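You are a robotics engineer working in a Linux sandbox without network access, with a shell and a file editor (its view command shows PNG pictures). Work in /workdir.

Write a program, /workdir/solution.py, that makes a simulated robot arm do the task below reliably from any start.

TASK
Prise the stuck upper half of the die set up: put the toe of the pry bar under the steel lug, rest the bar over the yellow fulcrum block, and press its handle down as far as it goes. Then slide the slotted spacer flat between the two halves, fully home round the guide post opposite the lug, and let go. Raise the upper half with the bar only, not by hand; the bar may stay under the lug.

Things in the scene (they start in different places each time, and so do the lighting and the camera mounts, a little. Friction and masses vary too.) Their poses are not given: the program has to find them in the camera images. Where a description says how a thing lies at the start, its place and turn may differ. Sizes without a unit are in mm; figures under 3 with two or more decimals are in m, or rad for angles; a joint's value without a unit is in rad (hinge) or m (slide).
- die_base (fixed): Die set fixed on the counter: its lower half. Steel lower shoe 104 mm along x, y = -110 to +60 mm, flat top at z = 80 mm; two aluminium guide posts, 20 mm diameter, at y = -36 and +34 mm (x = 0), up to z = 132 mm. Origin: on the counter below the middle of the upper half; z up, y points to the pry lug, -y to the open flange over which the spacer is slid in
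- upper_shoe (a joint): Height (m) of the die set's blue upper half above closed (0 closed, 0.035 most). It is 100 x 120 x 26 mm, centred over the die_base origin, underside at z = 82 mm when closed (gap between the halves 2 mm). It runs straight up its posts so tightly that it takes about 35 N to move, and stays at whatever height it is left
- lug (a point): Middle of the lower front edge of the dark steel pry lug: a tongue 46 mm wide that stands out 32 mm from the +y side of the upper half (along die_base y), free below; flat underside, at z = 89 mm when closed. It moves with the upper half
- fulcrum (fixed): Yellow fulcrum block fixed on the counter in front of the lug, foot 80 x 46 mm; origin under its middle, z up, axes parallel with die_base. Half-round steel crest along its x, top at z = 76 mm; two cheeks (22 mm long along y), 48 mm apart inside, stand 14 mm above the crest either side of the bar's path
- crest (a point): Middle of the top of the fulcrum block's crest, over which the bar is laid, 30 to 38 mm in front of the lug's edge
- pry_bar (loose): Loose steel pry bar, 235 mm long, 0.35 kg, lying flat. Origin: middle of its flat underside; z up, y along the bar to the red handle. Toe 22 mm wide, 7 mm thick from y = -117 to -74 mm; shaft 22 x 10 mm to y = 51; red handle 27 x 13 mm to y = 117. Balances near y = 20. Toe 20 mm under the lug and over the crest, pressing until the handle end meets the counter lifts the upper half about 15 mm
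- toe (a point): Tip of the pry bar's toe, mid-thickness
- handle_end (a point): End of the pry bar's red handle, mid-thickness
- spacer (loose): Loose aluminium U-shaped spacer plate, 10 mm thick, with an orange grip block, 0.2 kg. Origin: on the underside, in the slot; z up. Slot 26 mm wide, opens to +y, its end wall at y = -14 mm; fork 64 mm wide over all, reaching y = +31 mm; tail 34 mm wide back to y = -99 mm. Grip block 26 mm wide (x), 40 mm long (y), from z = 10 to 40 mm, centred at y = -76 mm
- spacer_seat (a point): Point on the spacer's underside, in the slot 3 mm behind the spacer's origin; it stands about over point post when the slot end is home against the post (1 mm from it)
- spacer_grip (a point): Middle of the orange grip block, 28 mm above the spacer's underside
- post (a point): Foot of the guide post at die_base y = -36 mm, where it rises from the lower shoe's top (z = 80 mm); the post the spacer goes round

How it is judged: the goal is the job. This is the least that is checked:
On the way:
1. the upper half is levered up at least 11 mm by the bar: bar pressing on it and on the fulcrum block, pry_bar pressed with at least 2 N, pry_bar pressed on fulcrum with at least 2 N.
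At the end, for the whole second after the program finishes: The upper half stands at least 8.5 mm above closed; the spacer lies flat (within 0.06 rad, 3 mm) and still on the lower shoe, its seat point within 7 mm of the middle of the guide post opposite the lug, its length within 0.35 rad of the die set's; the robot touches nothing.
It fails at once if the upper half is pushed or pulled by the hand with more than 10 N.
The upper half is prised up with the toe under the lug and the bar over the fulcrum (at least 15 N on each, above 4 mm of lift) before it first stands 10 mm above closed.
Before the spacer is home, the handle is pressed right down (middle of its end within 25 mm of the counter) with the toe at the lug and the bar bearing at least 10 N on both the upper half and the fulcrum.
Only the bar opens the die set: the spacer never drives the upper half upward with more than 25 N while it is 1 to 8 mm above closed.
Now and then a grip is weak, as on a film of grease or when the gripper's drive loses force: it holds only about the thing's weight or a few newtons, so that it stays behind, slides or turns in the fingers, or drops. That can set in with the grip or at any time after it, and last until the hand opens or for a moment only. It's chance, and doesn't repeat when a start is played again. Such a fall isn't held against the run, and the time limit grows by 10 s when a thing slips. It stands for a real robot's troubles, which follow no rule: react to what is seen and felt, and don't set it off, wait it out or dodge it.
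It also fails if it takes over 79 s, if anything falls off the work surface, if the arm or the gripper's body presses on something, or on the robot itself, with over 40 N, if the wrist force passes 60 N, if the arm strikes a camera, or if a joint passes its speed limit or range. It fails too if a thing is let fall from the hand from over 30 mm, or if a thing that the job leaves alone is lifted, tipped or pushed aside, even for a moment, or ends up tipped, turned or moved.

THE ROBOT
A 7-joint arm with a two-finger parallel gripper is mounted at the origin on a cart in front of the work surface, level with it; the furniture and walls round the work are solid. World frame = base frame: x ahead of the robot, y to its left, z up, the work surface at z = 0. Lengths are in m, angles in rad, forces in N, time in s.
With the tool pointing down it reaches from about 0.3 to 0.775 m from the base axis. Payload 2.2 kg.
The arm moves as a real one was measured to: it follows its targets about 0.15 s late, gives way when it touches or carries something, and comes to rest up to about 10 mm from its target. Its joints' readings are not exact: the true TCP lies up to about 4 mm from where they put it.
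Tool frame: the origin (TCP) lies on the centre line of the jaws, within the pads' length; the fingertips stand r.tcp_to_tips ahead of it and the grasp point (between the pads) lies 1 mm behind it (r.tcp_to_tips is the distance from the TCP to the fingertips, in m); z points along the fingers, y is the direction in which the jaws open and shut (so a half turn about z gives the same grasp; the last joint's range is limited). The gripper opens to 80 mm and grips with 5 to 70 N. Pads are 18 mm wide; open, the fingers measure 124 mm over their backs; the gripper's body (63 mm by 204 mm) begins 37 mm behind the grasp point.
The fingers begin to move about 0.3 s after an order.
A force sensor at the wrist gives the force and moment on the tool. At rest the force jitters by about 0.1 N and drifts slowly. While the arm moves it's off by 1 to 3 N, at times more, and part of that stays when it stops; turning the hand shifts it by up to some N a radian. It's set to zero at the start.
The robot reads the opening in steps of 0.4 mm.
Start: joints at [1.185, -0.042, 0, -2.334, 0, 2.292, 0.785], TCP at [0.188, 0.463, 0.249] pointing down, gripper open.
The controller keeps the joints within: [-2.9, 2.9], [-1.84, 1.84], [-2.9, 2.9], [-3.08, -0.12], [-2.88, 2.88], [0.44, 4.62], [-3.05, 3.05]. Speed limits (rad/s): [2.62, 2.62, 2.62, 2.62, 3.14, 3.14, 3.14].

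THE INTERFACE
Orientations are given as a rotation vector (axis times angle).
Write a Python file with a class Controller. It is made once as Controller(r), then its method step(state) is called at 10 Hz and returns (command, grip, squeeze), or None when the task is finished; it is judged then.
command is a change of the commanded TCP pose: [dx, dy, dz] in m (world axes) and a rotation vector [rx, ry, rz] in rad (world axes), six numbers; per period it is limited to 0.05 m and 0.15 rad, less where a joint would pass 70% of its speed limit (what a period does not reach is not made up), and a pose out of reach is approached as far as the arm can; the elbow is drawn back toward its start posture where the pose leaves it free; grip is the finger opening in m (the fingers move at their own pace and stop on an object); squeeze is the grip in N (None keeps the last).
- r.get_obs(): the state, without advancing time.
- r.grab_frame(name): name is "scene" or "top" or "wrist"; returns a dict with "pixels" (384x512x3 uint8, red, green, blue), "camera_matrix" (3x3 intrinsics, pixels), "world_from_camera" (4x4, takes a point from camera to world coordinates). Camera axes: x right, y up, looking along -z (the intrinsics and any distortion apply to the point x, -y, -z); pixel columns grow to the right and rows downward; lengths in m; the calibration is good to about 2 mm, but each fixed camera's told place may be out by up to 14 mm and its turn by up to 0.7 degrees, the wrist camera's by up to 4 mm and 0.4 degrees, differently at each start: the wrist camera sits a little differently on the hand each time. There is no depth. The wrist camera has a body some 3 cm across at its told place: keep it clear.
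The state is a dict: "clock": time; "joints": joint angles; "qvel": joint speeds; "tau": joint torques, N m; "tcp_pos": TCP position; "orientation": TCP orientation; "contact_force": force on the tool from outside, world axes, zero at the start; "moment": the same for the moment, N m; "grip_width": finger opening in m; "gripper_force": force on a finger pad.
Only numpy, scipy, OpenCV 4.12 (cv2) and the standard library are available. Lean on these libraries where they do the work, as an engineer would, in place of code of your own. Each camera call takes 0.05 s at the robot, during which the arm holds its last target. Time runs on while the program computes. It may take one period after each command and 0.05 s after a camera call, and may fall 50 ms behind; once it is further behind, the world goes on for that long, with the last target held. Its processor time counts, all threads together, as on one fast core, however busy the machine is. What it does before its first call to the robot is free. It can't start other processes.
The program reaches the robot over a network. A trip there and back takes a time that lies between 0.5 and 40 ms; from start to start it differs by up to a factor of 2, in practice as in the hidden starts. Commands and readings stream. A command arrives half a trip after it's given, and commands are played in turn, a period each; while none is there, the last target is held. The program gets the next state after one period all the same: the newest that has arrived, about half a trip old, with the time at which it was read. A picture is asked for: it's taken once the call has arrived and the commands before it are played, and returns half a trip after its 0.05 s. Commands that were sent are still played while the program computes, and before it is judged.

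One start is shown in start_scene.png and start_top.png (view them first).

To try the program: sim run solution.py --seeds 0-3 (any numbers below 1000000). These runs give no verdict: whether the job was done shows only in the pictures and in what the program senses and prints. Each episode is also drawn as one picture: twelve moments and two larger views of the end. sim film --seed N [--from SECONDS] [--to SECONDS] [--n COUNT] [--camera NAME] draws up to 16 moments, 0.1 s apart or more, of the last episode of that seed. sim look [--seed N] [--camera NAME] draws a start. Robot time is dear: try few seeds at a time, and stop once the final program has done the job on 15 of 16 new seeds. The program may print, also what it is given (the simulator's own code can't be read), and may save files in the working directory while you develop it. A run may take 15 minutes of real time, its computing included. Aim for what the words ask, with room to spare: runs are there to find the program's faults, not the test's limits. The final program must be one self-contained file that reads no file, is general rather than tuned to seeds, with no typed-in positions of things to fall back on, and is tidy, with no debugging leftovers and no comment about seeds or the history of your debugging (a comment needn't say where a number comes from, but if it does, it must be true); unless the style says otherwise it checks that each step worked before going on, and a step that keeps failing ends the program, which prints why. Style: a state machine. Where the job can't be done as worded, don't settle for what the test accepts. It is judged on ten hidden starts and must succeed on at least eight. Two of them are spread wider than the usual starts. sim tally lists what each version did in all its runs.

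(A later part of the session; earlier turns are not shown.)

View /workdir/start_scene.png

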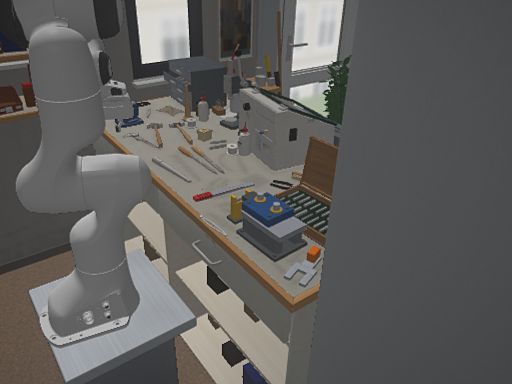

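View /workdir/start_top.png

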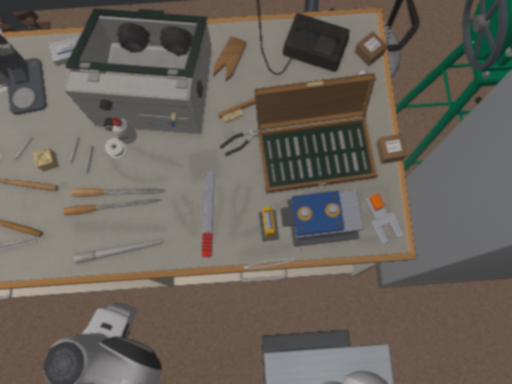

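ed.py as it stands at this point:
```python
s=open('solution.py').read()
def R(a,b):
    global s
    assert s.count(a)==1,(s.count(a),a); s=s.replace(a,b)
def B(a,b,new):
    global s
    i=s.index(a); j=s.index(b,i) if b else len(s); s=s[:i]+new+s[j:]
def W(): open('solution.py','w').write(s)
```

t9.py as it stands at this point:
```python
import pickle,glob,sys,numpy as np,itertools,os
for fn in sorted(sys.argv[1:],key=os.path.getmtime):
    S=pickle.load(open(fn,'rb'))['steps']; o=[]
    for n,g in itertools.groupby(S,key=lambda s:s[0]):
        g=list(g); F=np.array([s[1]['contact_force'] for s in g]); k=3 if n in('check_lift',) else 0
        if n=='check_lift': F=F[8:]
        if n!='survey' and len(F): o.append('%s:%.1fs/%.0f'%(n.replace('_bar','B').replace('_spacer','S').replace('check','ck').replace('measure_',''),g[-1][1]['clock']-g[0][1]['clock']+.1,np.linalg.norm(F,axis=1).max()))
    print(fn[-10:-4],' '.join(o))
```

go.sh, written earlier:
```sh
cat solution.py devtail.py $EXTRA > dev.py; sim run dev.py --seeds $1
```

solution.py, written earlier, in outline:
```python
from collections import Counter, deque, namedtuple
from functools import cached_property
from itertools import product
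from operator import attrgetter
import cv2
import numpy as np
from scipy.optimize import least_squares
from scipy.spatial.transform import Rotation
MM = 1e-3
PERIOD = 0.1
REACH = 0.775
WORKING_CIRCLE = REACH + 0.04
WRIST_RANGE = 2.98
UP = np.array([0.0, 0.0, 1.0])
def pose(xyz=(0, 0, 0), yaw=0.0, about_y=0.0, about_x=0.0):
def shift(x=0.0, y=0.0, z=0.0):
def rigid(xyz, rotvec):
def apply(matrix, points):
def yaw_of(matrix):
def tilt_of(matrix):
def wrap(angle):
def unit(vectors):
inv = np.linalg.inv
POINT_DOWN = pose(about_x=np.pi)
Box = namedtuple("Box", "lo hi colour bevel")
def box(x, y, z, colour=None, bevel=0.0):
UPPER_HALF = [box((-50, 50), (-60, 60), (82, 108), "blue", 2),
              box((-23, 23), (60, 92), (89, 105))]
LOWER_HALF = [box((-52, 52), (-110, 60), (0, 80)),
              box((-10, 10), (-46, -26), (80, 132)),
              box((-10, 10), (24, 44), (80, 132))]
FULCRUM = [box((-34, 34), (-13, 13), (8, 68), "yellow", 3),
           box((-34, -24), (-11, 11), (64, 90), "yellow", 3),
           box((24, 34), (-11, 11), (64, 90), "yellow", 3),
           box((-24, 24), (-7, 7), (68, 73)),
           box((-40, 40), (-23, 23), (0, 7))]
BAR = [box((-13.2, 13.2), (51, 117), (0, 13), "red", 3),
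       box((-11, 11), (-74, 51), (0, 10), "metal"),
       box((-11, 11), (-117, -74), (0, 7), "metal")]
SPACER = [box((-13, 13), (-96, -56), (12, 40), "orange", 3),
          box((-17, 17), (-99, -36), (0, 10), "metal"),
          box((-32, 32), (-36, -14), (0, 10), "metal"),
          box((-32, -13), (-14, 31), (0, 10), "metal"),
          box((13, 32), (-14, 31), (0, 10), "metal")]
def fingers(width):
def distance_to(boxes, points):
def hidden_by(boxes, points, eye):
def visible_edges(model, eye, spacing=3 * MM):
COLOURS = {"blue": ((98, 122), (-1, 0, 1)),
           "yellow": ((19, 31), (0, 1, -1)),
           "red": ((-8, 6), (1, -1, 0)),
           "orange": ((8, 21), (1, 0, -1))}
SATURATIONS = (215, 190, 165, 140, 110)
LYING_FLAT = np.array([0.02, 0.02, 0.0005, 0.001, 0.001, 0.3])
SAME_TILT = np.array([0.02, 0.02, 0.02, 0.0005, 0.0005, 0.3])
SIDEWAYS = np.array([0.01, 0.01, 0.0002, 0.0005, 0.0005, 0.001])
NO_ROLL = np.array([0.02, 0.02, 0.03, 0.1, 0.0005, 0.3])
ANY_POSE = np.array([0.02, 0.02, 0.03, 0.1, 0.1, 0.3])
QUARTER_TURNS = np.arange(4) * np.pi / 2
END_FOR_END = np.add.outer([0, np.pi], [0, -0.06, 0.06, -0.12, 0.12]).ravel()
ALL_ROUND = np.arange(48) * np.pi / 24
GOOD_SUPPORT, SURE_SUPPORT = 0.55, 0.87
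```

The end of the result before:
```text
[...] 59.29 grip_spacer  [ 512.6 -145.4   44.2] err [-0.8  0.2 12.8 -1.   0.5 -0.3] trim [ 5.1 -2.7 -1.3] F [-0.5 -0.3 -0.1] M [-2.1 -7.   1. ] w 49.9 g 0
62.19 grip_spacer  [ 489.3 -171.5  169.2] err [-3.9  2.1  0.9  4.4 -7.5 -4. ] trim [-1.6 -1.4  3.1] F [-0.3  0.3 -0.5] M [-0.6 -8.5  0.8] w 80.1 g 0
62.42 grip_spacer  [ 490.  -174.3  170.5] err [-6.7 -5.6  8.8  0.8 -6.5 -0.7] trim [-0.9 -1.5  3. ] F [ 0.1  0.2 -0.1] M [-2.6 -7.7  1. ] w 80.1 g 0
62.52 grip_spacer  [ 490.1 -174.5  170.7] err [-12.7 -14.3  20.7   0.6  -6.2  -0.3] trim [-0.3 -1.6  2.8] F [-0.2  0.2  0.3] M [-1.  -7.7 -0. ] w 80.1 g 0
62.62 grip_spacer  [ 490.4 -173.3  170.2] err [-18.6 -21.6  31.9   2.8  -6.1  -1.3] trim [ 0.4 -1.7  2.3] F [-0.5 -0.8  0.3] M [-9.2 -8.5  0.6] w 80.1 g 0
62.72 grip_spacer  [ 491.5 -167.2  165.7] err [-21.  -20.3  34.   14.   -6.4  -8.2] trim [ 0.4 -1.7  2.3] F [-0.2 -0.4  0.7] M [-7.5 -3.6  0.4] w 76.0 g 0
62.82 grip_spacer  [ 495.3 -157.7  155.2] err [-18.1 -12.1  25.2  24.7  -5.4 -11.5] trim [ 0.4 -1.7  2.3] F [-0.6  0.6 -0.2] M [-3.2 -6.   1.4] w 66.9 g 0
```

```bash
cd /workdir && cat t7.py; ls; ls d | wc -l
```

```text
from solution import *
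import pickle,glob,u
np.set_printoptions(precision=0,suppress=True,linewidth=200)
L=pickle.load(open('d/r148153.pkl','rb')); f0=L['frames'][0]
print('toolbox base',[u.onz(f0,a/2.5,b/2.5,0)*1e3 for a,b in((530,300),(400,288))],'bottle',u.onz(f0,345/2.5,300/2.5,0)*1e3,'corner',u.onz(f0,1052/2.5,632/2.5,0)*1e3,'box',u.onz(f0,690/2.5,452/2.5,0)*1e3)
for fn in glob.glob('d/r14[78]*.pkl'):
    f=pickle.load(open(fn,'rb'))['frames'][0]; print(f['camera_matrix'][0,0].round(),f['world_from_camera'][:3,3]*1e3,end=' | ')
print()
rows=[];ims=[]
from t1 import draw
for s in list(range(48))+list(range(200,260)):
    f=dict(f0); f['pixels']=cv2.imread(f'looks/top_{s}.png')[:,:,::-1].copy(); v=View(f)
    R=[v.find(m,LYING_FLAT,k) for m,k in ((UPPER_HALF,QUARTER_TURNS),(BAR,END_FOR_END),(SPACER,ALL_ROUND))]
    if any(r.pose is None for r in R): print('miss',s); continue
    c=apply(R[1].pose,(0,.02,0)); rows.append((s,*c[:2]*1e3,np.hypot(*c[:2])*1e3,np.degrees(yaw_of(R[1].pose)),*[100*r.support for r in R]))
    im=f['pixels'][:,:,::-1].copy()
    for r,m in zip(R,(UPPER_HALF,BAR,SPACER)): draw(im,v,m,r.pose)
    cv2.putText(im,str(s),(133,140),0,.5,(0,0,255),1)
    if s>=200: ims.append(im[125:285,130:450])
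r=np.array(rows); print(r[np.argsort(-r[:,3])[:8]]); print(r[:,5:].min(0), r[np.argsort(r[:,6])[:4]], r[np.argsort(r[:,7])[:4]])
cv2.imwrite('m.png',np.vstack([np.hstack(ims[i:i+6]) for i in range(0,len(ims)//6*6,6)]))
d
dev.py
dev_300.py
dev_301.py
dev_302.py
dev_303.py
dev_304.py
dev_305.py
dev_306.py
dev_307.py
dev_405.py
dev_407.py
dev_409.py
devtail.py
ed.py
go.sh
inject.py
keep.py
looks
m.png
m1.png
m2.png
p0.py
p1.py
part1.py
part2.py
pics
show.py
solution.py
start_scene.png
start_top.png
t0.py
t1.py
t2.py
t3.py
t4.py
t5.py
t6.py
t7.py
t8.py
t9.py
u.py
43
```

```bash
cd /workdir && cat > t10.py <<'E'
from solution import *
import pickle,glob
np.set_printoptions(precision=0,suppress=True,linewidth=200)
f0=pickle.load(open('d/r148153.pkl','rb'))['frames'][0]
class Rb:
    tcp_to_tips=0.009
    def grab_frame(s,n): return s.f
out=[]
for s in list(range(48))+list(range(200,260)):
    f=dict(f0); f['pixels']=cv2.imread(f'looks/top_{s}.png')[:,:,::-1].copy()
    c=Controller.__new__(Controller); c.robot=Rb(); c.robot.f=f; c.lift=.022
    c.bar = Part("bar", BAR, NO_ROLL, BAR_STANCES, END_FOR_END, convincing=0.93); c.spacer = Part("spacer", SPACER, ANY_POSE, SPACER_STANCES, ALL_ROUND, convincing=0.75)
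    list(c.survey()); out.append((s,c.die,c.fulcrum,c.spacer.pose,c.bar.pose))
pickle.dump(out,open('starts.pkl','wb'))
E
python3 t10.py; cat > t11.py <<'E'
from solution import *
import pickle
np.set_printoptions(precision=0,suppress=True,linewidth=200,threshold=100000)
rows=[]
for s,die,ful,sp,bar in pickle.load(open('starts.pkl','rb')):
    c=Controller.__new__(Controller); c.lift=.022; c.die,c.fulcrum=die,ful
    c.spacer = Part("spacer", SPACER, ANY_POSE, SPACER_STANCES, ALL_ROUND, convincing=0.75); c.spacer.pose=sp
    side,t=c.spacer_grasp(); l=inv(die)@sp
    rows.append((s,*die[:2,3]*1e3,np.degrees(yaw_of(die)),*apply(l,SPACER_GRIP)[:2]*1e3,np.degrees(yaw_of(l)),*sp[:2,3]*1e3,side=='along',100*tilt_of(t@POINT_DOWN),1e3*c.clearance(sp@t),1e3*apply(sp@t,BODY)[:,1].min()))
r=np.array(rows); print('seed diex diey dieyaw gx gy yaw wx wy along lean clr ymin'); print(r[np.argsort(r[:,11])][:25]); print(r.min(0),r.max(0),sep='\n'); print(np.sort(r[:,6])); print(np.sort(r[:,5]));print(np.sort(r[:,12]))
E
python3 t11.py
```

```text
seed diex diey dieyaw gx gy yaw wx wy along lean clr ymin
[[ 255.  509.   80.   -2.   13. -181.  142.  470. -160.    1.    0.    0. -190.]
 [ 254.  473.   75.   -9.  -54. -170. -132.  443. -144.    0.    0.   13. -184.]
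 [ 242.  487.   94.   -9.   -4. -180. -154.  475. -155.    1.    0.   14. -179.]
 [  30.  492.   59.   -1.   31. -173.  116.  450. -147.    0.    0.   15. -187.]
 [ 245.  481.  -12.   -8.   43. -163.  100.  426. -182.    0.    0.   15. -226.]
 [  11.  454.   69.  -11.  -35. -189. -151.  409. -182.    1.   20.   15. -224.]
 [  18.  487.   95.  -12.   22. -200.  153.  418. -164.    1.    0.   16. -194.]
 [ 257.  503.  106.   10.  -79. -209. -146.  514. -168.    1.    0.   16. -207.]
 [ 217.  526.  109.    1.   -6. -174.  150.  487. -132.    1.   20.   16. -171.]
 [ 259.  477.   67.   -4.  -25. -170. -167.  453. -176.    1.    0.   17. -197.]
 [ 258.  487.   64.   -9.   49. -175.   96.  431. -112.    0.    0.   22. -164.]
 [ 207.  460.   40.   -4.   28. -171.   97.  400. -138.    0.    0.   22. -181.]
 [ 232.  464.   17.  -10.   61. -177.  102.  418. -171.    0.    0.   22. -215.]
 [ 210.  521.  106.    6.   21. -191.   89.  485.  -87.    0.    0.   22. -130.]
 [ 231.  479.  102.   -1.   22. -193.   93.  423.  -93.    0.    0.   22. -137.]
 [ 218.  524.   84.   -1.  -27. -184.  101.  417. -112.    0.    0.   22. -152.]
 [   1.  515.   27.    7.    9. -194.   84.  472. -167.    0.    0.   22. -211.]
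 [ 250.  475.    1.   -5.  -16. -170.  -99.  516. -186.    0.    0.   22. -251.]
 [ 220.  511.   38.    8.  -10. -180.   86.  451. -146.    0.    0.   22. -189.]
 [  32.  468.   -3.   -1.   54. -182.   86.  444. -179.    0.    0.   22. -234.]
 [ 225.  490.   90.   -8.   12. -183.  109.  402. -107.    0.    0.   22. -146.]
 [   7.  483.   11.   -6.   45. -184.   93.  434. -173.    0.    0.   22. -223.]
 [ 205.  515.   35.  -11.   13. -184.   96.  417. -141.    0.    0.   22. -196.]
 [  14.  496.   58.    4.  -13. -183.   82.  420. -121.    0.    0.   22. -173.]
 [ 211.  488.   54.    4.  -12. -181.   85.  413. -127.    0.    0.   22. -173.]]
[   0.  440.  -14.  -17. -113. -347. -174.  343. -206.    0.    0.    0. -298.]
[ 259.  532.  163.   10.   92. -161.  179.  547.  -81.    1.   20.  152. -130.]
[-174. -167. -167. -164. -154. -151. -150. -150. -146. -132. -131. -130. -128. -108. -105.  -99.  -93.  -92.  -92.  -91.  -91.  -90.  -88.  -87.  -85.  -83.  -82.  -75.  -73.  -73.  -72.  -71.  -65.
  -64.  -63.  -63.  -57.  -56.  -47.  -38.  -30.  -23.  -23.   -4.    5.   12.   52.   52.   58.   58.   59.   60.   60.   68.   71.   71.   72.   74.   74.   75.   77.   79.   80.   80.   80.   81.
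   81.   82.   82.   82.   84.   84.   84.   84.   84.   85.   85.   86.   86.   86.   87.   89.   91.   93.   93.   93.   96.   96.   97.   99.  100.  100.  101.  101.  102.  103.  104.  109.  113.
  113.  116.  127.  142.  150.  153.  171.  174.  179.]
[-347. -333. -304. -299. -288. -282. -282. -279. -278. -271. -269. -268. -268. -263. -262. -255. -254. -251. -251. -248. -245. -244. -244. -242. -242. -242. -240. -239. -238. -238. -237. -235. -234.
 -233. -233. -228. -221. -219. -218. -217. -215. -215. -214. -214. -213. -212. -212. -211. -211. -211. -210. -210. -209. -209. -207. -205. -205. -204. -202. -201. -200. -199. -197. -197. -197. -196.
 -196. -195. -195. -195. -194. -193. -191. -189. -188. -188. -187. -186. -185. -185. -184. -184. -184. -183. -183. -182. -181. -181. -180. -180. -180. -180. -179. -178. -177. -175. -174. -174. -173.
 -173. -172. -171. -170. -170. -170. -169. -163. -161.]
[-298. -293. -292. -291. -287. -286. -280. -280. -273. -272. -267. -267. -267. -266. -266. -265. -265. -263. -262. -262. -260. -256. -254. -254. -252. -252. -251. -250. -249. -248. -245. -244. -243.
 -242. -241. -240. -240. -239. -238. -236. -234. -234. -233. -233. -232. -230. -230. -230. -229. -229. -229. -228. -228. -227. -227. -226. -226. -224. -223. -222. -220. -220. -217. -216. -216. -215.
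 -214. -214. -213. -211. -211. -210. -207. -206. -204. -204. -202. -197. -197. -196. -196. -196. -195. -194. -192. -191. -191. -190. -189. -189. -187. -184. -184. -182. -181. -181. -179. -173. -173.
 -171. -168. -164. -162. -152. -146. -145. -137. -130.]
```

```bash
cd /workdir && python3 - <<'E'
from ed import *
R('''        self.die = self.die_seen_from[side]
        return "check_spacer"''','''        self.die = self.die_seen_from[side]
        on_counter = self.height_of(spacer.pose) < 0.01
        if on_counter and self.clearance(spacer.pose @ spacer.grasp) < 8 * MM:
            raise Setback("the spacer lies too close to the die set to be gripped squarely", "shift_spacer")
        return "check_spacer"''')
B('''    def grip_spacer(self):''','''    def carry_spacer''','''    def reach_for_spacer(self, target):
        """Lower the open fingers round the grip block."""
        arm = self.arm
        yield from arm.move(shift(z=max(0.13 - target[2, 3], 0.045)) @ target)
        yield from arm.move(shift(z=0.028) @ target, 0.15)
        yield from arm.settle(1.5 * MM, 5)
        if (yield from arm.feel(target, 0.05, 7.0)):
            raise Setback("the hand met something on its way down to the spacer", "let_go")
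        yield from arm.settle(1.5 * MM, 3)

    def shift_spacer(self):
        """Pinch the grip block askew, the hand broadside to the die set, and drag it clear."""
        arm, spacer = self.arm, self.spacer
        block = self.in_die(spacer.pose, SPACER_GRIP)
        gap = block - np.clip(block, LOWER_HALF[0].lo, LOWER_HALF[0].hi)
        heading = np.arctan2(gap[1], gap[0])
        drag = shift(*self.die[:3, :3] @ unit(gap) * max(SPACER_ROOM - np.linalg.norm(gap), 0.02))

        def merit(tool):
            swing = abs(reachable(tool)[3] - arm.reference[3])
            return min(self.room_for(tool), 0.015) - 0.01 * tilt_of(tool @ POINT_DOWN) - MM * swing

        target = max((self.die @ shift(*block) @ grasp(0, 0, heading + turn, lean)
                      for turn in (0, np.pi) for lean in (0, 0.35, -0.35)), key=merit)
        arm.opening = 0.07
        yield from self.reach_for_spacer(target)
        yield from arm.set_fingers(0.0, 20.0)
        yield from arm.move(drag @ target, 0.08)
        yield from arm.settle()
        yield from arm.set_fingers(0.07)
        spacer.pose = drag @ spacer.pose
        return "find_spacer"

    def grip_spacer(self):
        spacer = self.spacer
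        target = spacer.pose @ spacer.grasp
        self.arm.opening = self.block_width() + (0.024 if self.height_of(target) < 0.06 else 0.014)
        yield from self.reach_for_spacer(target)
        yield from self.close_on(spacer, self.block_width())
        return "carry_spacer"

''')
R('''SPACER_HOME = shift''','''SPACER_ROOM = 0.107  # gap between grip block centre and die set that lets the hand grip at any yaw
SPACER_HOME = shift''')
W()
E
sh go.sh 507,255 | cut -c1-200 | grep -v "_bar\|survey";  python3 t9.py $(ls -t d/r*.pkl | head -2)
```

```text
seed 507: ran (61.53 s, 0.97 s of it while the program computed)
  peaks (forces smoothed over 0.04 s; joint_speed as a share of its limit): {'wrist_N': 28.7, 'joint_speed': 0.49}
  printed:
    3.9 measure_die die [492.3  20.2  -2. ] [151.4  -0.    0.1] ful [  0.1 132.4   0. ]
    /workdir/d/r16740859.pkl
    22.7 check_seat toe [-2.  69.  81.7] end [ -2.4 302.1  60.9]
    27.1 press 
    30.6 check_lift lift 25.3 across-along [-0.6  3.  -0. ] [-0.4 -0.1  0.1]
    33.5 s, find_spacer: the spacer lies too close to the die set to be gripped squarely
    33.5 find_spacer sp [ -57.3 -221.1    1.4] [2365.1    0.1    0.3] grasp [  0. -76.  32.] [1570.8    0.    -0. ] clr 0
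    40.1 shift_spacer 
    43.0 find_spacer sp [ -55.9 -271.2    1.6] [2357.5    0.2    0.5] grasp [  0. -68.  32.] [1570.8    0.    -0. ] clr 19
    46.9 grip_spacer plan->seen [0.5 0.6 3.1] [-8.8 -1.3  1.9] w 25.7
    52.2 carry_spacer plan->seen [0.5 0.6 3.1] [-8.8 -1.3  1.9] w 25.7
       at post: x -0.7..0.4 z 85.0..86.1 Fmax [1.2 7.4 6. ] F end [-0.4 -0.2  1.5]
    57.6 slide_spacer sp [  0.6 -31.   83.6] [-1.  -3.  -3.5] grasp [  0. -68.  32.] [1570.8    0.    -0. ] clr 21
    Done at 60.1 s: the upper half is up 25.3 mm and the spacer's seat is 1.0 mm from the post.
    60.1 END seat 1.0 [  1.  -32.8  80. ] [-8.9 -0.4 -0.1]
seed 255: ran (70.96 s, 2.31 s of it while the program computed)
  peaks (forces smoothed over 0.04 s; joint_speed as a share of its limit): {'wrist_N': 31.68, 'joint_speed': 0.48}
  printed:
    3.3 measure_die die [504.   41.2  -1.5] [27.5 -0.   0. ] ful [  0.  130.8   0. ]
       shift [-17.5  -1.3   0. ] [150.   0.   0.] grasp [  0. -30.   8.] [1570.8    0.    -0. ] room 21 com [562.  283.3  -1.6]
    /workdir/d/r16742531.pkl
    29.3 check_seat toe [-0.6 69.7 81.9] end [ -1.5 302.6  59.3]
    34.1 press 
    37.6 check_lift lift 22.6 across-along [-2.7 -0.9  0. ] [-0.1 -0.1  0. ]
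    40.5 s, find_spacer: the spacer lies too close to the die set to be gripped squarely
    40.5 find_spacer sp [ -33.  -241.6    1.5] [2496.4    0.     0.4] grasp [  0. -76.  32.] [1570.8    0.    -0. ] clr 0
    46.9 shift_spacer 
    53.2 find_spacer sp [   4.3 -304.     1. ] [3071.2   -0.1    0.4] grasp [  0. -76.  32.] [1570.8    0.    -0. ] clr 82
    57.1 grip_spacer plan->seen [1.5 0.7 3.9] [ 2.6 -1.9 -2. ] w 25.7
    61.6 carry_spacer plan->seen [1.5 0.7 3.9] [ 2.6 -1.9 -2. ] w 25.7
       at post: x -0.4..0.3 z 85.0..85.5 Fmax [0.8 8.2 5.3] F end [ 0.1 -0.2  2. ]
    67.2 slide_spacer sp [  0.7 -31.5  84.5] [-2.2 -2.4 -2.3] grasp [  0. -76.  32.] [1570.8    0.    -0. ] clr 28
    Done at 69.6 s: the upper half is up 22.6 mm and the spacer's seat is 1.4 mm from the post.
    69.6 END seat 1.4 [  1.2 -33.7  79.9] [-7.2 -0.4 -0. ]
seed 255 drawn, picture: /workdir/pics/film_66_255.png
seed 507 drawn, picture: /workdir/pics/film_66_507.png
2 run
740859 die:3.7s/4 findB:3.6s/3 gripB:4.1s/7 carryB:4.5s/6 seatB:5.0s/9 ck_seat:1.6s/2 press:4.4s/30 ck_lift:3.5s/3 findS:3.0s/3 shiftS:6.5s/3 findS:2.9s/2 gripS:3.9s/2 carryS:5.2s/4 slideS:5.5s/7 ckS:2.6s/2
742531 die:3.1s/3 findB:2.9s/3 shiftB:6.0s/16 findB:2.7s/3 gripB:4.2s/9 carryB:3.7s/6 seatB:4.9s/6 ck_seat:1.6s/3 press:4.8s/30 ck_lift:3.5s/3 findS:2.9s/2 shiftS:6.4s/3 findS:6.3s/3 gripS:3.9s/2 carryS:4.5s/4 slideS:5.6s/8 ckS:2.5s/3
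```

View /workdir/pics/film_66_255.png

```bash
cd /workdir && cat > t12.py <<'E'
# offline check of the bar plan over the surveyed starts
from solution import *
import pickle
np.set_printoptions(precision=0,suppress=True,linewidth=200,threshold=100000)
class Rb: tcp_to_tips=0.009
class V:
    def is_bare(s,*a): return True
class A: reference=np.zeros(6)
rows=[]
for s,die,ful,sp,bar in pickle.load(open('starts.pkl','rb')):
    c=Controller.__new__(Controller); c.lift=0; c.die,c.fulcrum=die,ful; c.robot=Rb(); c.arm=A(); c.bar_goal=None
    c.bar = Part("bar", BAR, NO_ROLL, BAR_STANCES, END_FOR_END, convincing=0.93); c.bar.pose=bar
    ok=[c.room_for(bar@c.bar_grasp(BAR_BALANCE+o,l)) for o,l in ((0, 0), (-0.015, 0), (0.015, 0), (-0.015, 0.2), (0.015, -0.15))]
    if max(ok)>0.012: continue
    c.arm.reference[3]=yaw_of(bar)+np.pi/2
    try: c.plan_shift(V())
    except Setback as e: print(s,e); continue
    rows.append((s,1e3*c.room_for(bar@c.bar.grasp),1e3*c.room_for(c.bar_goal@c.bar.grasp),1e3*c.bar.grasp[1,3],1e3*np.linalg.norm((c.bar_goal-bar)[:3,3])))
r=np.array(rows); print(len(r)); print(r[np.argsort(r[:,1:3].min(1))][:8])
E
python3 t12.py
```

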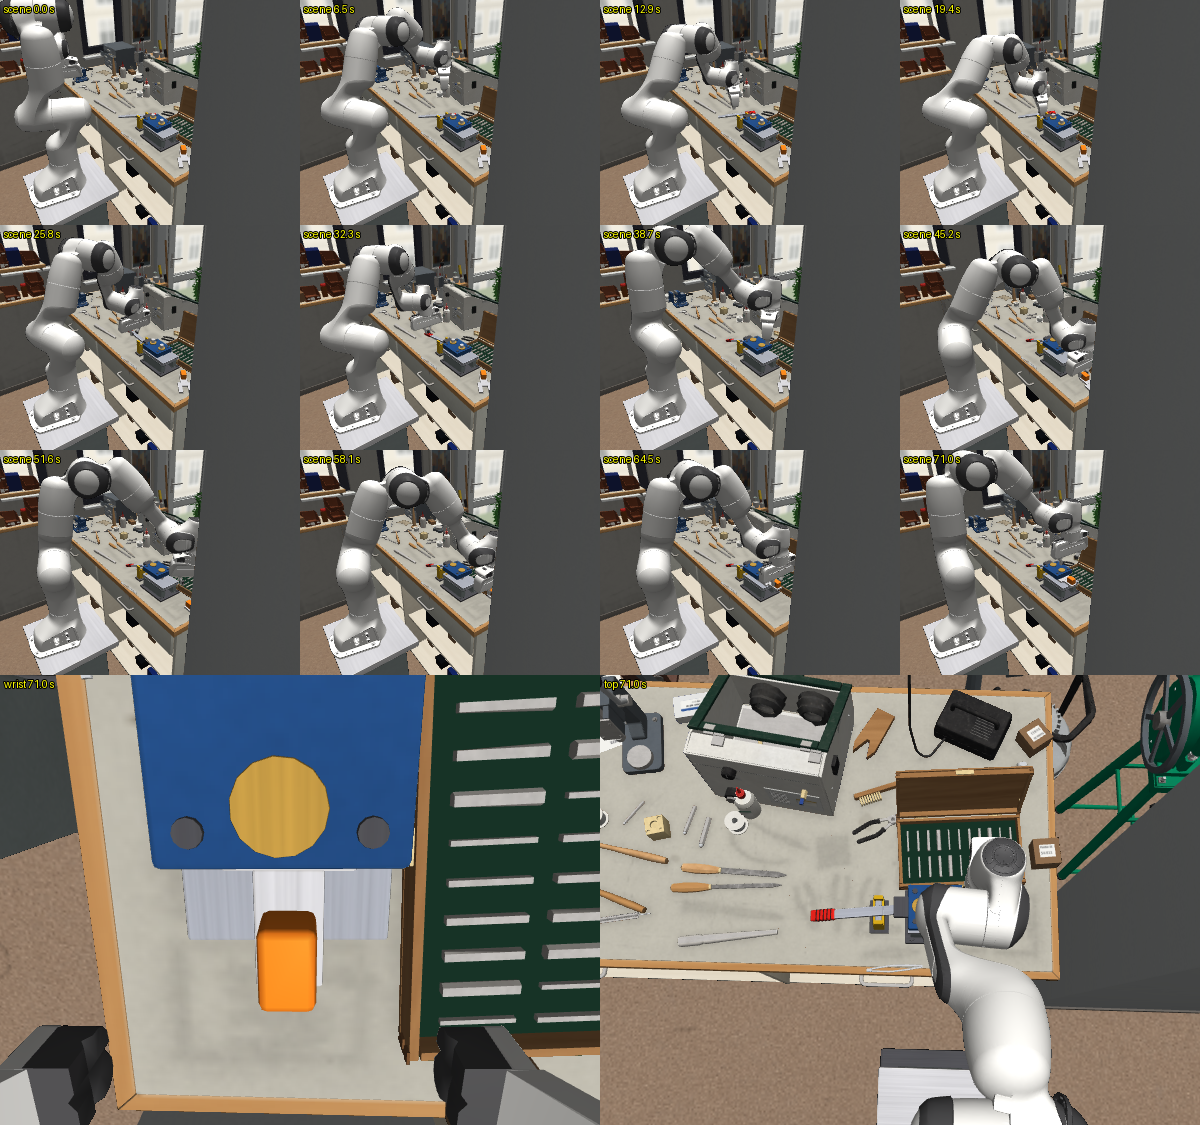

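```text
38
[[217.  -6.   0. 103.  35.]
 [ 10.   0.   0. -85.  50.]
 [ 28.   0.   0. -60.  55.]
 [ 19.   1.   0. -30.  35.]
 [228.   6.   0. -30.  50.]
 [ 25.   5.  26. -60.  50.]
 [ 16.   8.  31.  70.  19.]
 [243.  45.   9. -85.  45.]]
```

```bash
cd /workdir && cat >> t12.py <<'E'
for s,die,ful,sp,bar in pickle.load(open('starts.pkl','rb')):
    if s not in (217,10,28,19,228,25,16,243): continue
    c.die,c.fulcrum=die,ful; c.bar.pose=bar; c.arm.reference[3]=yaw_of(bar)+np.pi/2; c.plan_shift(V())
    print(s,'die',die[:2,3]*1e3,round(np.degrees(yaw_of(die))),'toe',c.in_die(bar,(0,-.117,0))[:2]*1e3,'end',c.in_die(bar,(0,.117,0))[:2]*1e3,'-> toe',c.in_die(c.bar_goal,(0,-.117,0))[:2]*1e3,'end',c.in_die(c.bar_goal,(0,.117,0))[:2]*1e3,'world com',apply(bar,(0,.02,0))[:2]*1e3)
    for y in (-0.085, -0.06, -0.03, BAR_BALANCE, 0.07, 0.085, 0.103):
        print('   ',y,*[('%4.0f/%4.0f(%3.0f)'%(1e3*c.clearance(bar@c.bar_grasp(y,l,a)),1e3*c.clearance(c.bar_goal@c.bar_grasp(y,l,a)),1e3*room_within_reach(bar@c.bar_grasp(y,l,a))) if abs(wrist_turn(bar@c.bar_grasp(y,l,a)))<WRIST_RANGE else '      wrist   ') for a in (1,-1) for l in (0,-.35,.35)])
E
python3 t12.py | tail -64
```

```text
10 die [531.  66.] -1 toe [134. 154.] end [ 86. 384.] -> toe [ 84. 154.] end [ 36. 384.] world com [641. 353.]
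    -0.085    0/   0(  2)    9/   9( -5)    0/   0(  5)    0/   0(  2)    0/   0(  5)    9/   9( -5)
    -0.06   19/  19( -3)   34/  34(-11)    0/   0(  0)   19/  19( -3)    0/   0(  0)   34/  32(-11)
    -0.03   49/  49(-10)   63/  63(-19)   19/  18( -6)   49/  29(-10)   19/  18( -6)   63/  49(-19)
    0.02   96/  96(-24)  112/ 112(-35)   67/  63(-19)   90/  64(-24)   67/  39(-19)  110/  93(-35)
    0.07  142/ 143(-40)  159/ 159(-53)  115/ 109(-35)  124/ 111(-40)  102/  83(-35)  150/ 142(-53)
    0.085  157/ 157(-46)  173/ 173(-59)  128/ 124(-40)  136/ 125(-46)  112/  97(-40)  163/ 156(-59)
    0.103  174/ 174(-53)  190/ 191(-67)  143/ 140(-47)  151/ 143(-53)  126/ 114(-47)  179/ 174(-67)
16 die [480. 134.] 5 toe [210. 118.] end [ 84. 315.] -> toe [210. 138.] end [ 48. 306.] world com [597. 377.]
    -0.085   56/  59(-15)   39/  35(-11)   63/  66(-24)   56/  59(-15)   63/  66(-24)   39/  35(-11)
    -0.06   42/  41( -9)   35/  25( -6)   51/  52(-17)   42/  41( -9)   51/  52(-17)   35/  25( -6)
    -0.03   35/  24( -3)   35/  24( -1)   36/  31(-10)   35/  24( -3)   36/  31(-10)   35/  24( -1)
    0.02   35/  24(  4)   36/  24(  5)   35/  24( -1)   35/  24(  4)   35/  24( -1)   36/  24(  5)
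    0.07   55/  39(  8)   67/  50(  7)   38/  25(  5)   55/  39(  8)   38/  25(  5)   67/  50(  7)
    0.085   67/  50(  8)   80/  61(  6)   44/  30(  7)   67/  50(  8)   44/  30(  7)   80/  61(  6)
    0.103   82/  63(  7)   95/  74(  4)   56/  41(  8)   82/  63(  7)   56/  41(  8)   95/  74(  4)
19 die [489. 117.] -9 toe [156.  88.] end [ 90. 312.] -> toe [121.  88.] end [ 55. 312.] world com [640. 315.]
    -0.085    6/   0( 22)    1/   0( 15)    6/   0( 25)    6/   0( 22)    6/   0( 25)    1/   0( 15)
    -0.06    1/   0( 17)    1/   0(  9)    4/   0( 20)    1/   0( 17)    4/   0( 20)    1/   0(  9)
    -0.03    1/   0( 10)    1/   0(  0)    1/   0( 13)    1/   0( 10)    1/   0( 13)    1/   0(  0)
    0.02   21/  21( -5)   35/  35(-16)    1/   0( -0)   21/  21( -5)    1/   0( -0)   35/  35(-16)
    0.07   69/  69(-22)   83/  83(-36)   39/  41(-17)   69/  54(-22)   39/  41(-17)   83/  76(-36)
    0.085   83/  83(-28)   97/  97(-42)   53/  54(-22)   83/  63(-28)   53/  47(-22)   97/  88(-42)
    0.103   99/  99(-35)  115/ 115(-50)   71/  70(-29)   94/  76(-35)   71/  55(-29)  115/ 104(-50)
25 die [491.  26.] 1 toe [181. 151.] end [157. 384.] -> toe [131. 151.] end [107. 384.] world com [653. 316.]
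    -0.085   46/   2( 10)   47/  16(  3)   46/   0( 13)   46/   2( 10)   46/   0( 13)   47/  16(  3)
    -0.06   50/  26(  5)   58/  41( -4)   46/   0(  8)   50/  26(  5)   46/   0(  8)   58/  41( -4)
    -0.03   69/  56( -3)   81/  71(-12)   50/  25(  1)   69/  56( -3)   50/  25(  1)   81/  71(-12)
    0.02  108/ 104(-17)  124/ 121(-29)   84/  74(-13)  108/  91(-17)   84/  74(-13)  124/ 113(-29)
    0.07  153/ 151(-35)  169/ 168(-48)  128/ 119(-29)  153/ 127(-35)  128/ 105(-29)  169/ 154(-48)
    0.085  167/ 166(-41)  183/ 182(-55)  142/ 132(-35)  167/ 140(-41)  142/ 116(-35)  183/ 168(-55)
    0.103  184/ 183(-48)  200/ 199(-62)  160/ 148(-42)  180/ 156(-48)  160/ 130(-42)  200/ 184(-62)
28 die [517. 124.] -5 toe [116. 106.] end [120. 340.] -> toe [91. 82.] end [ 49. 312.] world com [655. 357.]
    -0.085    0/   0( 17)    0/   0(  2)    0/   0( 24)    0/   0( 17)    0/   0( 24)    0/   0(  2)
    -0.06    0/   0(  6)    9/   0(-10)    0/   0( 13)    0/   0(  6)    0/   0( 13)    9/   0(-10)
    -0.03   24/   0( -8)   39/   0(-25)    0/   0( -1)   24/   0( -8)    0/   0( -1)   39/   0(-25)
    0.02   74/  27(-34)   87/  42(-52)   42/   1(-26)   62/  21(-34)   42/   1(-26)   79/  30(-52)
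    0.07  120/  76(-61)  135/  91(-81)   84/  43(-53)       wrist          wrist          wrist   
    0.085  135/  90(-70)  150/ 106(-90)   97/  56(-61)       wrist          wrist          wrist   
    0.103  152/ 107(-81)  168/ 124(-102)  113/  72(-72)       wrist          wrist          wrist   
217 die [526. 109.] 1 toe [111. 331.] end [159. 102.] -> toe [111. 331.] end [89. 98.] world com [660. 309.]
    -0.085  106/  89(-49)   78/  63(-45)  123/ 118(-61)  106/ 127(-49)  123/ 143(-61)   78/  87(-45)
    -0.06   84/  67(-41)   53/  44(-37)   99/  95(-52)   84/ 102(-41)   99/ 118(-52)   53/  64(-37)
    -0.03   55/  44(-33)   26/  33(-29)   69/  68(-43)   55/  74(-33)   69/  88(-43)   26/  38(-29)
    0.02   13/  30(-20)   13/   0(-17)   22/  37(-29)   13/  30(-20)   22/  38(-29)   13/   0(-17)
    0.07   13/   0(-11)   13/   0( -9)   13/   0(-17)   13/   0(-11)   13/   0(-17)   13/   0( -9)
    0.085   13/   0( -9)   11/   0( -7)   13/   0(-14)   13/   0( -9)   13/   0(-14)   11/   0( -7)
    0.103   11/   0( -6)   11/   0( -5)   13/   0(-11)   11/   0( -6)   13/   0(-11)   11/   0( -5)
228 die [491. 104.] -12 toe [155.  58.] end [146. 292.] -> toe [105.  58.] end [ 96. 292.] world com [679. 262.]
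    -0.085    1/   0( 29)    9/   0( 15)    1/   0( 35)    1/   0( 29)    1/   0( 35)    9/   0( 15)
    -0.06   16/   0( 19)   16/   0(  4)    1/   0( 25)   16/   0( 19)    1/   0( 25)   16/   0(  4)
    -0.03   16/   0(  6)   16/   0( -9)   15/   0( 13)   16/   0(  6)   15/   0( 13)   16/   0( -9)
    0.02   25/  20(-17)   38/  33(-35)   16/   0(-10)   25/  20(-17)   16/   0(-10)   38/  33(-35)
    0.07   71/  69(-43)   86/  81(-62)   41/  36(-35)   71/  48(-43)   41/  36(-35)   86/  67(-62)
    0.085   85/  82(-51)  100/  96(-70)   55/  48(-43)   85/  55(-51)   55/  44(-43)  100/  79(-70)
    0.103  101/  99(-61)  118/ 114(-81)   72/  62(-53)       wrist          wrist          wrist   
243 die [489. 108.] 7 toe [ 36. 277.] end [152.  74.] -> toe [ 61. 252.] end [215.  76.] world com [573. 278.]
    -0.085   32/   0( 86)   11/   0( 83)   45/   9( 86)   32/   0( 86)   45/   9( 86)   11/   0( 83)
    -0.06   10/   0( 84)    0/   0( 80)   23/   0( 85)   10/   0( 84)   23/   0( 85)    0/   0( 80)
    -0.03    0/   0( 80)    0/   0( 75)    0/   0( 82)    0/   0( 80)    0/   0( 82)    0/   0( 75)
    0.02    0/  21( 72)    0/  31( 64)    0/   0( 75)    0/  21( 72)    0/   0( 75)    0/  31( 64)
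    0.07    0/  35( 60)    0/  44( 50)    0/  31( 64)    0/  35( 60)    0/  31( 64)    0/  44( 50)
    0.085    0/  44( 56)    0/  54( 45)    0/  32( 60)    0/  44( 56)    0/  32( 60)    0/  54( 45)
    0.103    0/  56( 50)    0/  66( 39)    0/  37( 55)    0/  56( 50)    0/  37( 55)    0/  66( 39)
```

```bash
cd /workdir && cat > stopearly.py <<'E'
_B3=Controller
class Controller(_B3):
    def plan_shift(s,view):
        super().plan_shift(view)
        print('   room at goal %.0f'%(1e3*s.room_for(s.bar_goal@s.bar.grasp)),'clr %.0f %.0f'%(1e3*s.clearance(s.bar.pose@s.bar.grasp),1e3*s.clearance(s.bar_goal@s.bar.grasp)))
        _pk.dump((s.die,s.fulcrum,s.bar.pose,s.arm.reference,_LOG['frames'][-1]),open('/workdir/d/plan%d.pkl'%int(s.die[0,3]*1e5),'wb'))
    def step(s,st):
        out=super().step(st)
        return None if s.state_name in('shift_bar','grip_bar') else out
E
EXTRA=stopearly.py sh go.sh 10,28,19,217,228,25,16,243 | grep -v "peaks\|printed\|survey\|drawn" | cut -c1-200
```

```text
seed 10: ran (7.03 s, 0.31 s of it while the program computed)
    3.3 measure_die die [505.1  14.6  -4.1] [-102.6    0.     0.1] ful [ -0.3 125.4   0. ]
       shift [-16.9 -10.7  -0. ] [-0.  0. -0.] grasp [  0. -30.   8.] [1570.8    0.    -0. ] room 14 com [645.3 291.9  -4.1]
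       room at goal 33 clr 50 35
    5.5 find_bar toe [140.8 156.5   0. ] end [ 90.  384.8  -0. ]
seed 28: ran (7.22 s, 0.76 s of it while the program computed)
    3.6 measure_die die [501.9  79.9  -5.3] [-139.2   -0.     0. ] ful [ -0.2 127.6   0. ]
       shift [-24.8 -24.7  -0. ] [ 0.  0. -0.] grasp [  0. -30.   8.] [1570.8    0.    -0. ] room 11 com [656.7 306.2  -5.2]
       room at goal 0 clr 23 0
    5.7 find_bar toe [122.1 108.5   0.1] end [121.8 342.5   0.1]
seed 19: ran (6.88 s, 0.46 s of it while the program computed)
    3.4 measure_die die [480.9  83.   -3.7] [-134.4    0.     0.2] ful [ -0.2 130.9   0. ]
    5.5 find_bar toe [163.4  88.3   0.1] end [ 95.1 312.1   0. ]
seed 217: ran (8.48 s, 0.61 s of it while the program computed)
    3.7 measure_die die [505.2  62.1  -3.1] [47.7  0.   0.2] ful [ -0.9 131.5  -0. ]
    7.1 find_bar toe [109.5 331.7  -0.1] end [157.9 102.8  -0. ]
seed 228: ran (7.43 s, 0.96 s of it while the program computed)
    3.6 measure_die die [486.4  88.1  -0.3] [-57.5  -0.    0. ] ful [  0.2 127.    0. ]
       shift [-43.6  48.2   0. ] [0. 0. 0.] grasp [ 0. 20.  8.] [1570.8 -350.    -0. ] room 7 com [652.8 271.8  -0.2]
       room at goal 28 clr 22 31
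    5.7 find_bar toe [162.5  56.1   0. ] end [150.6 289.8   0. ]
seed 25: ran (7.65 s, 0.74 s of it while the program computed)
    3.9 measure_die die [462.8 -12.2  -2.5] [-35.   -0.    0.1] ful [ -0.  126.1   0. ]
    6.3 find_bar toe [186.9 150.9   0. ] end [158.6 383.2   0. ]
seed 16: ran (8.0 s, 1.58 s of it while the program computed)
    3.8 measure_die die [463.7 107.4   0.3] [139.  -0.  -0.] ful [  0.  128.9   0. ]
    5.9 find_bar toe [ -6.3 453.2   0. ] end [123.6 258.5   0. ]
seed 243: ran (7.94 s, 0.42 s of it while the program computed)
    3.1 measure_die die [482.4  85.6  -0.9] [127.9  -0.    0.1] ful [  0.1 127.   -0. ]
       shift [-43.6  24.5  -0. ] [-0.  0.  0.] grasp [  0. -85.   8.] [1570.8    0.    -0. ] room 32 com [569.  256.8  -0.8]
       room at goal 32 clr 32 32
    6.3 find_bar toe [ 40.7 278.2   0. ] end [155.3  74.2   0. ]
8 run
```

```bash
cd /workdir && cp solution.py before_plan.py && python3 - <<'E'
from ed import *
B('''    def plan_shift(self, view):''','''    def reach_for_bar''','''    def shifting_grasps(self, view):
        """The grasps anywhere along the bar that have most room where it lies, best first."""
        def merit(y, lean, ahead):
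            tool = self.bar.pose @ self.bar_grasp(y, lean, ahead)
            swing = abs(reachable(tool)[3] - self.arm.reference[3])
            return (min(0.02, self.room_for(tool)) + 0.012 * self.fingers_fit(view, y)
                    - 0.03 * abs(y - BAR_BALANCE) - 0.008 * abs(lean) - 0.002 * swing)

        places = (-0.085, -0.06, -0.03, BAR_BALANCE, 0.07, 0.085, 0.103)
        ranked = sorted((merit(*option), option) for option in product(places, (0, -0.35, 0.35), (1, -1)))
        return [self.bar_grasp(*option) for value, option in ranked[::-1] if value >= ranked[-1][0] - 0.005]

    def plan_shift(self, view):
        """Choose the least move that frees the bar's balance point, and a grasp to make it with."""
        bar = self.bar
        toe = shift(y=-BAR_HALF)
        grasps = self.shifting_grasps(view)

        def moved(distance, heading, turn, share=1.0):
            slide = shift(*pose(yaw=yaw_of(self.die) + heading)[:3, 1] * distance * share)
            return slide @ bar.pose @ toe @ pose(yaw=turn * share) @ inv(toe)

        def hand_can_move(start, end):
            return (abs(wrist_turn(end) - wrist_turn(start)) < np.pi
                    and self.room_for(end) > min(0.012, room_within_reach(start)))

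        moves = [(0, 0, turn) for turn in (0.15, -0.15, 0.3, -0.3)]
        moves += product(np.arange(0.02, 0.125, 0.015), np.arange(8) * np.pi / 4, (0, 0.2, -0.2))
        self.bar_goal = None
        for move in sorted(moves, key=lambda m: m[0] + 0.2 * abs(m[2])):
            goal = moved(*move)
            if self.clearance(goal, BAR_POINTS) < 0.01 or self.room_for(goal @ self.bar_grasp(), 0.06) < 0.019:
                continue
            suited = next((g for g in grasps if hand_can_move(bar.pose @ g, goal @ g)), None)
            if suited is None:
                continue
            swept = np.vstack([apply(moved(*move, share), BAR_FOOTPRINT) for share in (0.33, 0.67, 1.0)])
            bare = view.is_bare(swept, [(bar.pose, BAR_HALO)])
            if bare or self.bar_goal is None:
                self.bar_goal, bar.grasp = goal, suited
            if bare:
                return
        if self.bar_goal is None:
            raise Setback("there is nowhere to shift the bar to", "find_bar")

''')
W()
E
cat > t13.py <<'E'
import pickle,glob,time,importlib,numpy as np
np.set_printoptions(precision=0,suppress=True,linewidth=200)
class Rb: tcp_to_tips=0.009
class V:
    def is_bare(s,*a): return True
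class A: reference=np.zeros(6)
def plan(m,die,ful,bar,ref,frame):
    c=m.Controller.__new__(m.Controller); c.lift=0; c.die,c.fulcrum=die,ful; c.robot=Rb(); c.arm=A(); c.bar_goal=None; c.arm.reference=ref
    c.bar=m.Part("bar",m.BAR,None,None,None,.9); c.bar.pose=bar
    if frame is None and max(c.room_for(bar@c.bar_grasp(.02+o,l)) for o,l in ((0, 0), (-0.015, 0), (0.015, 0), (-0.015, 0.2), (0.015, -0.15)))>.012: return None
    v=V() if frame is None else m.View(frame,[(p,[m.Box(*b) for b in bs]) for p,bs in frame['blockers']])
    t=time.process_time()
    try: c.plan_shift(v)
    except m.Setback: return 'NOWHERE'
    t=time.process_time()-t; g=c.bar.grasp
    return 'clr %3.0f %3.0f reach %3.0f %3.0f y %4.0f lean %2.0f move %3.0f turn %3.0f t %.2f'%(1e3*c.clearance(bar@g),1e3*c.clearance(c.bar_goal@g),1e3*m.room_within_reach(bar@g),1e3*m.room_within_reach(c.bar_goal@g),1e3*g[1,3],100*m.tilt_of(g@m.POINT_DOWN),1e3*np.linalg.norm((c.bar_goal-bar)[:3,3]),100*m.yaw_of(m.inv(bar)@c.bar_goal),t)
old,new=importlib.import_module('before_plan'),importlib.import_module('solution')
for fn in glob.glob('d/plan*.pkl'):
    a=pickle.load(open(fn,'rb')); print(fn[-9:-4],plan(old,*a),'|',plan(new,*a))
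for s,die,ful,sp,bar in pickle.load(open('starts.pkl','rb')):
    ref=new.reachable(bar@new.grasp(0,0,np.pi/2,0)); a=(die,ful,bar,ref,None); o=plan(old,*a)
    if o: print('%5d'%s,o,'|',plan(new,*a))
E
python3 t13.py
```

```text
50506 clr  50  35 reach  14  33 y  -30 lean  0 move  20 turn  -0 t 0.19 | clr  50  35 reach  14  33 y  -30 lean  0 move  20 turn  -0 t 0.17
48638 clr  22  31 reach   7  28 y   20 lean 35 move  65 turn  -0 t 0.28 | clr  22  31 reach   7  28 y   20 lean 35 move  65 turn  -0 t 0.24
50188 clr  23   0 reach  11  45 y  -30 lean  0 move  35 turn   0 t 0.19 | clr  23  23 reach  11  55 y  -30 lean  0 move  50 turn   0 t 0.17
48235 clr  32  32 reach 101  55 y  -85 lean  0 move  50 turn   0 t 0.23 | clr  32  32 reach 101  55 y  -85 lean  0 move  50 turn   0 t 0.16
    3 clr 100  77 reach  25  60 y  -85 lean  0 move  35 turn  -0 t 0.13 | clr 100  77 reach  25  60 y  -85 lean  0 move  35 turn  -0 t 0.08
    7 clr 111 107 reach  69  86 y   20 lean  0 move  18 turn -15 t 0.10 | clr 111 107 reach  69  86 y   20 lean  0 move  18 turn -15 t 0.05
    8 clr  23  29 reach  63  37 y  -85 lean  0 move  65 turn  -0 t 0.19 | clr  23  29 reach  63  37 y  -85 lean  0 move  65 turn  -0 t 0.14
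   10 clr   0   0 reach   2  48 y  -85 lean  0 move  50 turn  -0 t 0.16 | clr  19  19 reach  -3  43 y  -60 lean  0 move  50 turn  -0 t 0.11
   12 clr  25  39 reach 162 122 y  103 lean 35 move  50 turn  -0 t 0.16 | clr  19  27 reach  46  13 y  -60 lean  0 move  50 turn  -0 t 0.10
   14 clr  45  38 reach  11  44 y  -30 lean  0 move  35 turn   0 t 0.14 | clr  24  12 reach  21  41 y  -60 lean  0 move  35 turn  30 t 0.11
   16 clr  55  39 reach   8  31 y   70 lean  0 move  19 turn  20 t 0.14 | clr  55  39 reach   8  31 y   70 lean  0 move  19 turn  20 t 0.10
   19 clr   1   0 reach  10  39 y  -30 lean  0 move  35 turn  -0 t 0.12 | clr   1  17 reach  10  43 y  -30 lean  0 move 106 turn  20 t 0.29
   21 clr  72  69 reach  25  54 y  -30 lean  0 move  35 turn   0 t 0.08 | clr  72  69 reach  25  54 y  -30 lean  0 move  35 turn   0 t 0.06
   24 clr  23  18 reach  13  59 y  -60 lean  0 move  50 turn  -0 t 0.15 | clr  23  18 reach  13  59 y  -60 lean  0 move  50 turn  -0 t 0.10
   25 clr  50  26 reach   5  52 y  -60 lean  0 move  50 turn   0 t 0.16 | clr  50  26 reach   5  52 y  -60 lean  0 move  50 turn   0 t 0.09
   28 clr   0   0 reach   6  48 y  -60 lean  0 move  55 turn  20 t 0.19 | clr   0   0 reach  -1  44 y  -30 lean 35 move  55 turn  20 t 0.16
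   36 clr  97  93 reach  22  54 y  -30 lean  0 move  35 turn   0 t 0.12 | clr  97  93 reach  22  54 y  -30 lean  0 move  35 turn   0 t 0.07
   37 clr  27  75 reach 107  75 y  103 lean 35 move  50 turn  -0 t 0.17 | clr  27  75 reach 107  75 y  103 lean 35 move  50 turn  -0 t 0.11
   39 clr  32  80 reach 129  93 y  103 lean  0 move  65 turn  -0 t 0.19 | clr  32  80 reach 129  93 y  103 lean  0 move  65 turn  -0 t 0.11
   46 clr  21  33 reach 168 161 y  -85 lean  0 move  43 turn  20 t 0.17 | clr  30  57 reach  43  19 y  103 lean  0 move  43 turn  20 t 0.10
   47 clr  40 102 reach  69  66 y  -60 lean  0 move  65 turn   0 t 0.18 | clr  40 102 reach  69  66 y  -60 lean  0 move  65 turn   0 t 0.13
  205 clr  14  14 reach  17  48 y  -60 lean  0 move  35 turn   0 t 0.15 | clr  14  14 reach  17  48 y  -60 lean  0 move  35 turn   0 t 0.08
  207 clr  34  37 reach  77  59 y   70 lean  0 move  35 turn  -0 t 0.14 | clr  34  37 reach  77  59 y   70 lean  0 move  35 turn  -0 t 0.08
  210 clr  29  49 reach 115 103 y  -60 lean  0 move  20 turn   0 t 0.12 | clr  29  49 reach 115 103 y  -60 lean  0 move  20 turn   0 t 0.07
  214 clr  25  58 reach  68  23 y  -30 lean  0 move  50 turn  -0 t 0.16 | clr  25  58 reach  68  23 y  -30 lean  0 move  50 turn  -0 t 0.10
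  217 clr  11   0 reach  -6  56 y  103 lean  0 move  35 turn -30 t 0.16 | clr  11   0 reach  -6  56 y  103 lean  0 move  35 turn -30 t 0.10
  218 clr  20  55 reach 156 113 y  -85 lean  0 move  65 turn  -0 t 0.16 | clr  20  55 reach 156 113 y  -85 lean  0 move  65 turn  -0 t 0.11
  223 clr  44  92 reach 116  72 y  -85 lean  0 move  65 turn   0 t 0.20 | clr  44  92 reach 116  72 y  -85 lean  0 move  65 turn   0 t 0.12
  225 clr  31  57 reach 104  80 y   70 lean  0 move  35 turn  -0 t 0.14 | clr  31  57 reach 104  80 y   70 lean  0 move  35 turn  -0 t 0.07
  226 clr  40  34 reach  32  65 y  -60 lean  0 move  35 turn  -0 t 0.11 | clr  40  34 reach  32  65 y  -60 lean  0 move  35 turn  -0 t 0.06
  227 clr  72  62 reach  27  60 y  -60 lean  0 move  35 turn  -0 t 0.14 | clr  72  62 reach  27  60 y  -60 lean  0 move  35 turn  -0 t 0.08
  228 clr  16   0 reach   6  50 y  -30 lean  0 move  50 turn  -0 t 0.16 | NOWHERE
  232 clr  85  56 reach  36  69 y  -60 lean  0 move  35 turn   0 t 0.10 | clr  85  56 reach  36  69 y  -60 lean  0 move  35 turn   0 t 0.05
  235 clr  36  44 reach 131 101 y  103 lean  0 move  35 turn   0 t 0.12 | clr  36  44 reach 131 101 y  103 lean  0 move  35 turn   0 t 0.08
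  239 clr  43  78 reach 103  66 y  -60 lean  0 move  50 turn   0 t 0.14 | clr  43  78 reach 103  66 y  -60 lean  0 move  50 turn   0 t 0.09
  242 clr  41  97 reach  84  38 y  -85 lean  0 move  65 turn   0 t 0.20 | clr  41  97 reach  84  38 y  -85 lean  0 move  65 turn   0 t 0.13
  243 clr  45   9 reach  86  69 y  -85 lean 35 move  45 turn  20 t 0.24 | clr  32 109 reach  86  43 y  -85 lean  0 move  80 turn  -0 t 0.18
  246 clr  45  10 reach  10  42 y  -30 lean  0 move  35 turn  -0 t 0.15 | clr  45  20 reach  23  54 y  -85 lean  0 move  35 turn  -0 t 0.09
  247 clr  35  29 reach  30  63 y  -60 lean  0 move  35 turn  -0 t 0.14 | clr  35  29 reach  30  63 y  -60 lean  0 move  35 turn  -0 t 0.09
  249 clr  33  41 reach 128  88 y   85 lean  0 move  50 turn  -0 t 0.14 | clr  33  41 reach 128  88 y   85 lean  0 move  50 turn  -0 t 0.08
  251 clr  26  61 reach  86  66 y  -30 lean  0 move  35 turn   0 t 0.12 | clr  26  61 reach  86  66 y  -30 lean  0 move  35 turn   0 t 0.07
  257 clr  21  95 reach 123  84 y  103 lean  0 move  80 turn   0 t 0.22 | clr  21  95 reach 123  84 y  103 lean  0 move  80 turn   0 t 0.13
```

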